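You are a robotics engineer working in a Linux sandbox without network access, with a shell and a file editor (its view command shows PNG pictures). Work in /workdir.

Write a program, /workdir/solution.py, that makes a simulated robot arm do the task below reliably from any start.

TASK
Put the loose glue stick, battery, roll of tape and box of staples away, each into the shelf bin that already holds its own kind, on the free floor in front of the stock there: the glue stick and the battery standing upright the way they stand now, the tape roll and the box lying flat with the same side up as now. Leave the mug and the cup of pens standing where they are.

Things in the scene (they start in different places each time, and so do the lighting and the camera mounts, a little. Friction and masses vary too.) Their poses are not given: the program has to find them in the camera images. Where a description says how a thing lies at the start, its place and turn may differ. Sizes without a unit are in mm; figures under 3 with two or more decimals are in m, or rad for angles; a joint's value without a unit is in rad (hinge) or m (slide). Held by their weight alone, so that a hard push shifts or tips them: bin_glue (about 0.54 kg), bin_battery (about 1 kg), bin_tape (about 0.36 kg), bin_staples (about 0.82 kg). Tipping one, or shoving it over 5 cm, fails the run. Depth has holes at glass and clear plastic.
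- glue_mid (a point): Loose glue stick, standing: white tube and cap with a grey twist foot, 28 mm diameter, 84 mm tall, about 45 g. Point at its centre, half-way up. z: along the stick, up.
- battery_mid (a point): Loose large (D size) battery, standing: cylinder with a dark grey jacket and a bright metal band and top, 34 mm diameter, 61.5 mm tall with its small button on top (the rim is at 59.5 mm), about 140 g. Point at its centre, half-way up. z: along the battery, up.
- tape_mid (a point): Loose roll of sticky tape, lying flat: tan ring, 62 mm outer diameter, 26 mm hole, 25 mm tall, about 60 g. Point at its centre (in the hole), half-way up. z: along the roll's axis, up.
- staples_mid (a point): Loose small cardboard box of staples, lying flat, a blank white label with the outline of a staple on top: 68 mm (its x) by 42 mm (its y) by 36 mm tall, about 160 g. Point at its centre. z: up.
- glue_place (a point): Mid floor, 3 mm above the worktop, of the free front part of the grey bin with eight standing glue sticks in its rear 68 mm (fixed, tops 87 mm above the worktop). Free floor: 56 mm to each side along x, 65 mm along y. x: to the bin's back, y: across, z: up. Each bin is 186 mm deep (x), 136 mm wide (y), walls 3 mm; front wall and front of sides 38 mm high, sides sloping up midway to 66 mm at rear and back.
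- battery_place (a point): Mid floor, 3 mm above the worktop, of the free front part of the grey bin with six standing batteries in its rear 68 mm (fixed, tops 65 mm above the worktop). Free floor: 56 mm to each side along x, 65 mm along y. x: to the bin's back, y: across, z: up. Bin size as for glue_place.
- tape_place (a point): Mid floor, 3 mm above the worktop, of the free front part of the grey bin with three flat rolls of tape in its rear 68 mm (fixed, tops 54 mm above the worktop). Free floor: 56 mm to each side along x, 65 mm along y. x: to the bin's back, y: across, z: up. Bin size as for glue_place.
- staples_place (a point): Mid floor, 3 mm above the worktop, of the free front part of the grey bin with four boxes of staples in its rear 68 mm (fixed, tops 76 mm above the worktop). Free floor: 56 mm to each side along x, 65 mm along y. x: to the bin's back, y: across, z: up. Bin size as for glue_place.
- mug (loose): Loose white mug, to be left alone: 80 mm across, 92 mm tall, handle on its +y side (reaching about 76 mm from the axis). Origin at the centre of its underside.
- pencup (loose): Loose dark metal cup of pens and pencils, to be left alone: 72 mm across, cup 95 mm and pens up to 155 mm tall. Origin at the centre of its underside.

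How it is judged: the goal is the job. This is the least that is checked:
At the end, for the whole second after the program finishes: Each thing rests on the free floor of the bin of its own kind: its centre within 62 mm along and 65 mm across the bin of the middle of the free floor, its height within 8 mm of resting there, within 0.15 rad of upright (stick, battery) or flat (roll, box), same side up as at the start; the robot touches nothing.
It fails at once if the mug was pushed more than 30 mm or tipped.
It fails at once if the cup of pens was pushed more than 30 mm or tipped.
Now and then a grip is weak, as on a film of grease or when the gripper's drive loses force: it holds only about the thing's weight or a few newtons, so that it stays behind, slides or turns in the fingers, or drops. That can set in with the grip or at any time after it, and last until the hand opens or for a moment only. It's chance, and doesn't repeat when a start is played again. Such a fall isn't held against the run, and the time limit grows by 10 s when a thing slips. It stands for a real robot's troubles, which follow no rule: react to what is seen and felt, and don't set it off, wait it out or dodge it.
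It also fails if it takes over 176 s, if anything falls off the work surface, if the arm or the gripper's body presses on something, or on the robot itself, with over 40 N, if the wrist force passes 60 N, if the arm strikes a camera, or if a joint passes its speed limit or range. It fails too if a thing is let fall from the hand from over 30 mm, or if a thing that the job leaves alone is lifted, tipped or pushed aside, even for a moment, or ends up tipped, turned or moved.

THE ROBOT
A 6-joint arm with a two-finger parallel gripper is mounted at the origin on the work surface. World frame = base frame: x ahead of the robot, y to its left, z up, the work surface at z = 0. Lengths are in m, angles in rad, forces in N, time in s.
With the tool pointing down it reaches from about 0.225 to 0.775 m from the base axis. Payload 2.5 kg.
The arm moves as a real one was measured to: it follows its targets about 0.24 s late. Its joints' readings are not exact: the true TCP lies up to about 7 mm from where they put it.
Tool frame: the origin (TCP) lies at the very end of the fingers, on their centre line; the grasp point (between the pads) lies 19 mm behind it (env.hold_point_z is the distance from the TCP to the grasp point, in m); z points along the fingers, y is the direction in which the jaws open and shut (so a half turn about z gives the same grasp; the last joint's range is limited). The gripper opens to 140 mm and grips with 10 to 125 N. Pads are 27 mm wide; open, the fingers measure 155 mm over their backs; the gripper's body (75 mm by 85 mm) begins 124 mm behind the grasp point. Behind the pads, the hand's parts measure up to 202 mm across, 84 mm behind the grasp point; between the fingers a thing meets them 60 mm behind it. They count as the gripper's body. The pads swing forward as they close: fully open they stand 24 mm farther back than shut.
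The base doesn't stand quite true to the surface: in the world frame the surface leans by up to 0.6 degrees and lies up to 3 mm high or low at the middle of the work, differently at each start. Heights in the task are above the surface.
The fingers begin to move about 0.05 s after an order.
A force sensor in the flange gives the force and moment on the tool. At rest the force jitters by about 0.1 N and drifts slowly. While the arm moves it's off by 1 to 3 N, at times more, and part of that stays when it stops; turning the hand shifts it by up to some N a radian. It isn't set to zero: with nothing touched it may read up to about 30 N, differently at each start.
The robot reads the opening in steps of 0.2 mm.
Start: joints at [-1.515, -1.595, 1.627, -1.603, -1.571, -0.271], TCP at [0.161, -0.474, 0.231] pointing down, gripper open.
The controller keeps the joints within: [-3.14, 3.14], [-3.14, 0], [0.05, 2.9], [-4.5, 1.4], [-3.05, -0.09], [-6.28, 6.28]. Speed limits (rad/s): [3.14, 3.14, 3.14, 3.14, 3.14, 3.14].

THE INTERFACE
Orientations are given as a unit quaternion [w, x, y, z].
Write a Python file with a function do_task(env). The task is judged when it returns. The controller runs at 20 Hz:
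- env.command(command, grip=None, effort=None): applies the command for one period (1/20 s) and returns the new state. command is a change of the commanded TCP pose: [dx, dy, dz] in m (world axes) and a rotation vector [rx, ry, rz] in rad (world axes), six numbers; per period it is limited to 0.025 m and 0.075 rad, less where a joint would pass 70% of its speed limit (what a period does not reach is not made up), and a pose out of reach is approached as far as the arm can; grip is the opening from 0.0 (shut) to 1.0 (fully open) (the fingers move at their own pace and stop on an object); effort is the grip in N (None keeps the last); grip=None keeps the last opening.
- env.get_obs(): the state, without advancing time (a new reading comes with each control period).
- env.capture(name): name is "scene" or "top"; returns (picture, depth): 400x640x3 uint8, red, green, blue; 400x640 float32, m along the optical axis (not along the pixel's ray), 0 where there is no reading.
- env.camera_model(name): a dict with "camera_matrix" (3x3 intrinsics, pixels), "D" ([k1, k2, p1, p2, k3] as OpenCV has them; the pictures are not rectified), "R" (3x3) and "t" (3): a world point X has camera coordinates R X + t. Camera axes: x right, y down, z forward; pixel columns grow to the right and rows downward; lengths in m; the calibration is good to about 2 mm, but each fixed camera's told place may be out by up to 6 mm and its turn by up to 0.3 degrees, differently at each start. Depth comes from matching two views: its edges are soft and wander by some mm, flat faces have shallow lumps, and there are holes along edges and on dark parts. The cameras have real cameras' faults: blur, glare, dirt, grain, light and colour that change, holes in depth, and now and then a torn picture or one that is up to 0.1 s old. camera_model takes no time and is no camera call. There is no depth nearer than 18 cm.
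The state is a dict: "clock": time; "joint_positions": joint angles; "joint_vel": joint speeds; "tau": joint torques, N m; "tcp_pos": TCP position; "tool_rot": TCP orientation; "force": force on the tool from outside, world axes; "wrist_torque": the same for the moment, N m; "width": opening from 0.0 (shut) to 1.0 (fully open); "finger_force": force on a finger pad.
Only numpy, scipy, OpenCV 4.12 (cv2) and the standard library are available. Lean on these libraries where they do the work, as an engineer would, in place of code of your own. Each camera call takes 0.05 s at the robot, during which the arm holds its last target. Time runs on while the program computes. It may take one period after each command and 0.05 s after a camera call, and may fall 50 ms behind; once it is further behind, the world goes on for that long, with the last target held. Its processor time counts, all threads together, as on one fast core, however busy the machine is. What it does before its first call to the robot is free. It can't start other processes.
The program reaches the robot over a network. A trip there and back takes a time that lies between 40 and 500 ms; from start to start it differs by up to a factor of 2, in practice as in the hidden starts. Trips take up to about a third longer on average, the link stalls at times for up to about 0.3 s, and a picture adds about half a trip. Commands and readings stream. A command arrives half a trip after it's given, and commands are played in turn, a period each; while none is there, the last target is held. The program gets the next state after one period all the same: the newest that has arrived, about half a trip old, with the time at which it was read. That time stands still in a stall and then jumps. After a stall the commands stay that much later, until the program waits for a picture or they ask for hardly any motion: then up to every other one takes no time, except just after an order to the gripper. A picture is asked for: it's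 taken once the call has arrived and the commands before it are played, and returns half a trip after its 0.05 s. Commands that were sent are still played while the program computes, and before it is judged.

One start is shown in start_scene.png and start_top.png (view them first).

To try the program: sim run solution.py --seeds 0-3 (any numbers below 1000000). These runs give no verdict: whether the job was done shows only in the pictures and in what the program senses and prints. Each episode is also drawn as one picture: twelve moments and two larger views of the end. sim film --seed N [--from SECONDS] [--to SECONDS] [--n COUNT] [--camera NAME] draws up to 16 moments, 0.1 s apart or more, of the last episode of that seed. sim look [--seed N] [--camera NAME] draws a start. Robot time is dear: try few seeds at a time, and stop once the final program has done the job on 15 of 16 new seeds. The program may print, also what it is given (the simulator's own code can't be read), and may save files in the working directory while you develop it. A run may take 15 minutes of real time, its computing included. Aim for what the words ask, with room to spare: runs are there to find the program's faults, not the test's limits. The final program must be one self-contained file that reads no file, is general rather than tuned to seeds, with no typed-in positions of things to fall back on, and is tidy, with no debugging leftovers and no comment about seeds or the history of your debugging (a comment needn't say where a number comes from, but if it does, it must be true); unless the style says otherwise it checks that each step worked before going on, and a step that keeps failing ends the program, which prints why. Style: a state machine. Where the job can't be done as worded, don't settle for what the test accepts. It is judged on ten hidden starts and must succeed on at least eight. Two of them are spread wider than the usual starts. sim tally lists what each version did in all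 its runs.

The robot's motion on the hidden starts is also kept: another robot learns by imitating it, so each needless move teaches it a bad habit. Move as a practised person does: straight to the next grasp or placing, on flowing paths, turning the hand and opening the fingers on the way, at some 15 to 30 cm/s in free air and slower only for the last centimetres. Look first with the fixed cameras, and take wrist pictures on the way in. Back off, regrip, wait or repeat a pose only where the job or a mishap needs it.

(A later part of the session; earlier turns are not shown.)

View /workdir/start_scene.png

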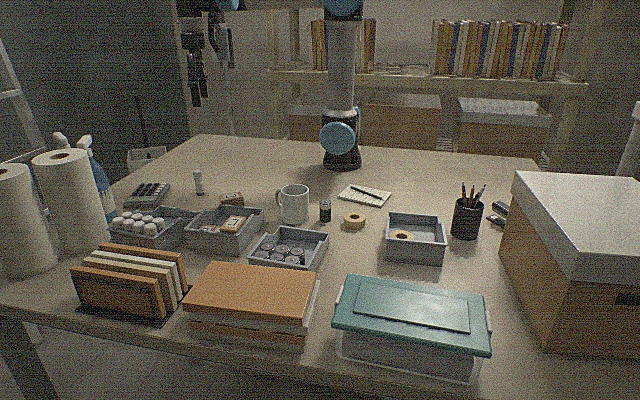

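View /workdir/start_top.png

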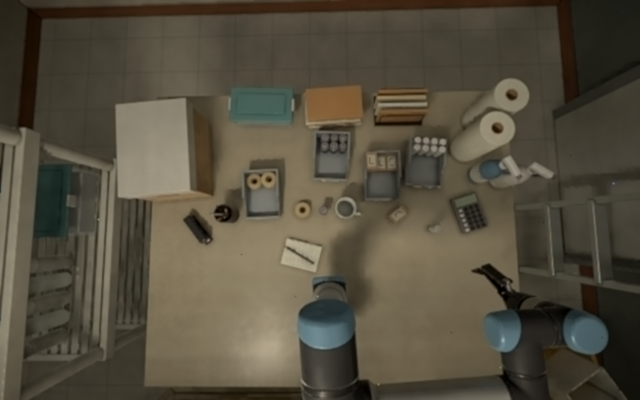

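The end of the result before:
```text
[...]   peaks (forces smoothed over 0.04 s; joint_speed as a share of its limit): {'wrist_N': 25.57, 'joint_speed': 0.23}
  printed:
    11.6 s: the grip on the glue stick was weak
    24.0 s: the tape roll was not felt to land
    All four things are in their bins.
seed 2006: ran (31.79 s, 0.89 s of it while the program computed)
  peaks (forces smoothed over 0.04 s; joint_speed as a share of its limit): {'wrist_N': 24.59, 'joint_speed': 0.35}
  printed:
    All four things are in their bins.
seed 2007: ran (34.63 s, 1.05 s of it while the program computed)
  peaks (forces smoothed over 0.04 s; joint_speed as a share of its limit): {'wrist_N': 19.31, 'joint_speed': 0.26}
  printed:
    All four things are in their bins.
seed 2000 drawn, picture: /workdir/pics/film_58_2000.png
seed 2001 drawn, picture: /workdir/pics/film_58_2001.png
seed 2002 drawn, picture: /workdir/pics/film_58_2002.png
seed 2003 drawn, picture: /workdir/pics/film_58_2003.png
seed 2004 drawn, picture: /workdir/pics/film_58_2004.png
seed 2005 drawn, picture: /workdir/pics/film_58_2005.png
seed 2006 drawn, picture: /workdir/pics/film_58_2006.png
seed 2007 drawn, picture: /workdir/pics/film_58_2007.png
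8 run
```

```bash
cd /workdir; sim run solution.py --seeds 2008-2015 | grep -v drawn; python3 - <<'E'
import cv2,glob,numpy as np
ims=[]
for s in range(2000,2016):
    im=cv2.imread(glob.glob(f'pics/film_*_{s}.png')[0]); c=cv2.resize(im[790:970,150:480],None,fx=1.5,fy=1.5,interpolation=cv2.INTER_CUBIC); d=im[840:1010,660:1155]
    cv2.putText(c,str(s),(5,262),0,.6,(0,0,255),2); ims.append(np.vstack([c,d]))
cv2.imwrite('a.png',np.vstack([np.hstack(ims[i:i+4]) for i in range(0,16,4)]))
E
sim tally
```

View /workdir/a.png

```text
seed 2008: ran (37.6 s, 0.89 s of it while the program computed)
  peaks (forces smoothed over 0.04 s; joint_speed as a share of its limit): {'wrist_N': 33.76, 'joint_speed': 0.31}
  printed:
    All four things are in their bins.
seed 2009: ran (32.71 s, 0.89 s of it while the program computed)
  peaks (forces smoothed over 0.04 s; joint_speed as a share of its limit): {'wrist_N': 30.91, 'joint_speed': 0.28}
  printed:
    All four things are in their bins.
seed 2010: ran (42.56 s, 1.06 s of it while the program computed)
  peaks (forces smoothed over 0.04 s; joint_speed as a share of its limit): {'wrist_N': 26.45, 'joint_speed': 0.35}
  printed:
    5.4 s: the grip on the glue stick was weak
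    7.1 s: the grip on the glue stick was weak
    All four things are in their bins.
seed 2011: ran (43.98 s, 0.98 s of it while the program computed)
  peaks (forces smoothed over 0.04 s; joint_speed as a share of its limit): {'wrist_N': 16.92, 'joint_speed': 0.22}
  printed:
    28.8 s: the battery slipped out of the hand
    30.1 s: the battery has to be moved again
    All four things are in their bins.
seed 2012: ran (30.72 s, 0.92 s of it while the program computed)
  peaks (forces smoothed over 0.04 s; joint_speed as a share of its limit): {'wrist_N': 16.03, 'joint_speed': 0.23}
  printed:
    All four things are in their bins.
seed 2013: ran (42.01 s, 0.98 s of it while the program computed)
  peaks (forces smoothed over 0.04 s; joint_speed as a share of its limit): {'wrist_N': 21.62, 'joint_speed': 0.38}
  printed:
    6.5 s: the battery slipped out of the hand
    7.9 s: the battery has to be moved again
    All four things are in their bins.
seed 2014: ran (33.67 s, 0.86 s of it while the program computed)
  peaks (forces smoothed over 0.04 s; joint_speed as a share of its limit): {'wrist_N': 21.86, 'joint_speed': 0.32}
  printed:
    All four things are in their bins.
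seed 2015: ran (32.54 s, 0.97 s of it while the program computed)
  peaks (forces smoothed over 0.04 s; joint_speed as a share of its limit): {'wrist_N': 20.34, 'joint_speed': 0.34}
  printed:
    All four things are in their bins.
8 run
versions 1-4: 17 runs
version 5, dev.py: 2 runs, on seeds 0-1; peak wrist force 63 N, highest fall 2 mm, largest shift of a thing to be left alone 0 mm
version 6, dev.py: 6 runs, on seeds 0-5; peak wrist force 31 N, highest fall 0 mm, largest shift of a thing to be left alone 0 mm
version 7, dev.py: 4 runs, on seeds 6-9; peak wrist force 34 N, highest fall 0 mm, largest shift of a thing to be left alone 0 mm
version 8, dev.py: 2 runs, on seeds 10-11; peak wrist force 22 N, highest fall 0 mm, largest shift of a thing to be left alone 10 mm
version 9, dev.py: 1 runs, on seeds 12; peak wrist force 52 N, highest fall 0 mm, largest shift of a thing to be left alone 0 mm
version 10, dev.py: 1 runs, on seeds 13; peak wrist force 16 N, highest fall 44 mm, largest shift of a thing to be left alone 0 mm
version 11, dev.py: 4 runs, on seeds 13-16; peak wrist force 66 N, highest fall 149 mm, largest shift of a thing to be left alone 0 mm
version 12, dev.py: 1 runs, on seeds 16; peak wrist force 18 N, highest fall 76 mm, largest shift of a thing to be left alone 0 mm
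version 13, dev.py: 1 runs, on seeds 11; peak wrist force 27 N, highest fall 0 mm, largest shift of a thing to be left alone 0 mm
version 14, dev.py: 3 runs, on seeds 17-19; peak wrist force 62 N, highest fall 161 mm, largest shift of a thing to be left alone 0 mm
version 15, dev.py: 8 runs, on seeds 100-107; peak wrist force 35 N, highest fall 0 mm, largest shift of a thing to be left alone 0 mm
version 16, solution.py as it stands: 16 runs, on seeds 2000-2015; peak wrist force 34 N, highest fall 0 mm, largest shift of a thing to be left alone 0 mm
```

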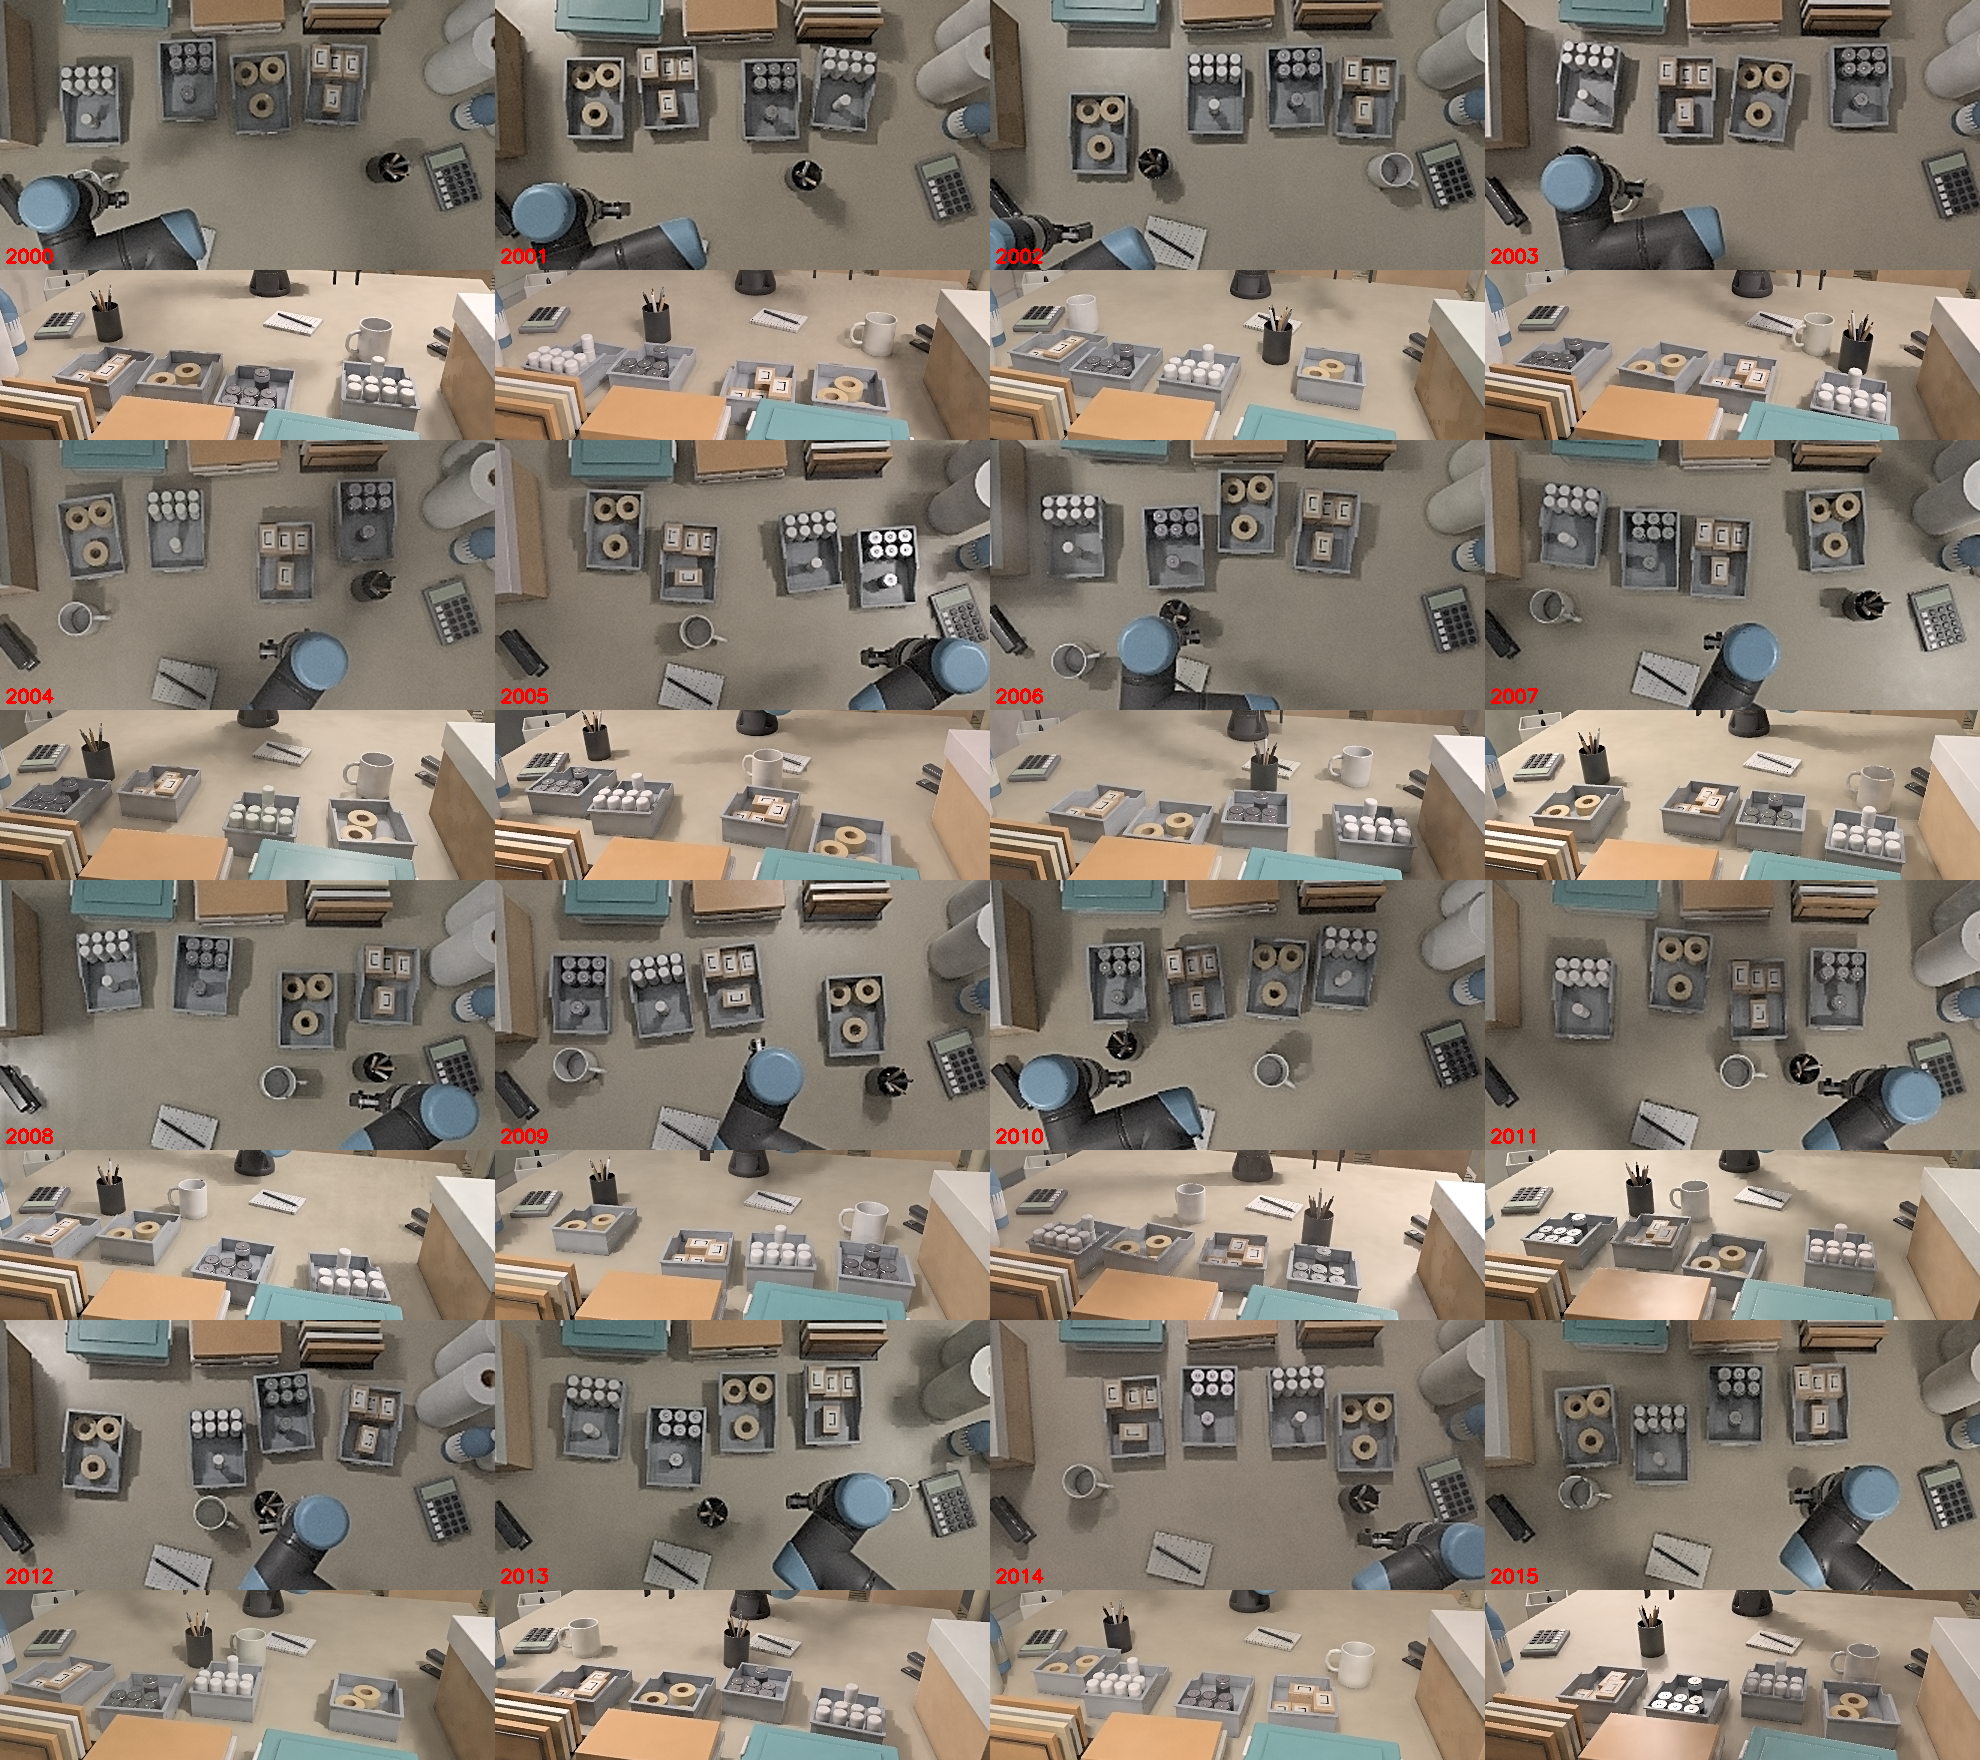

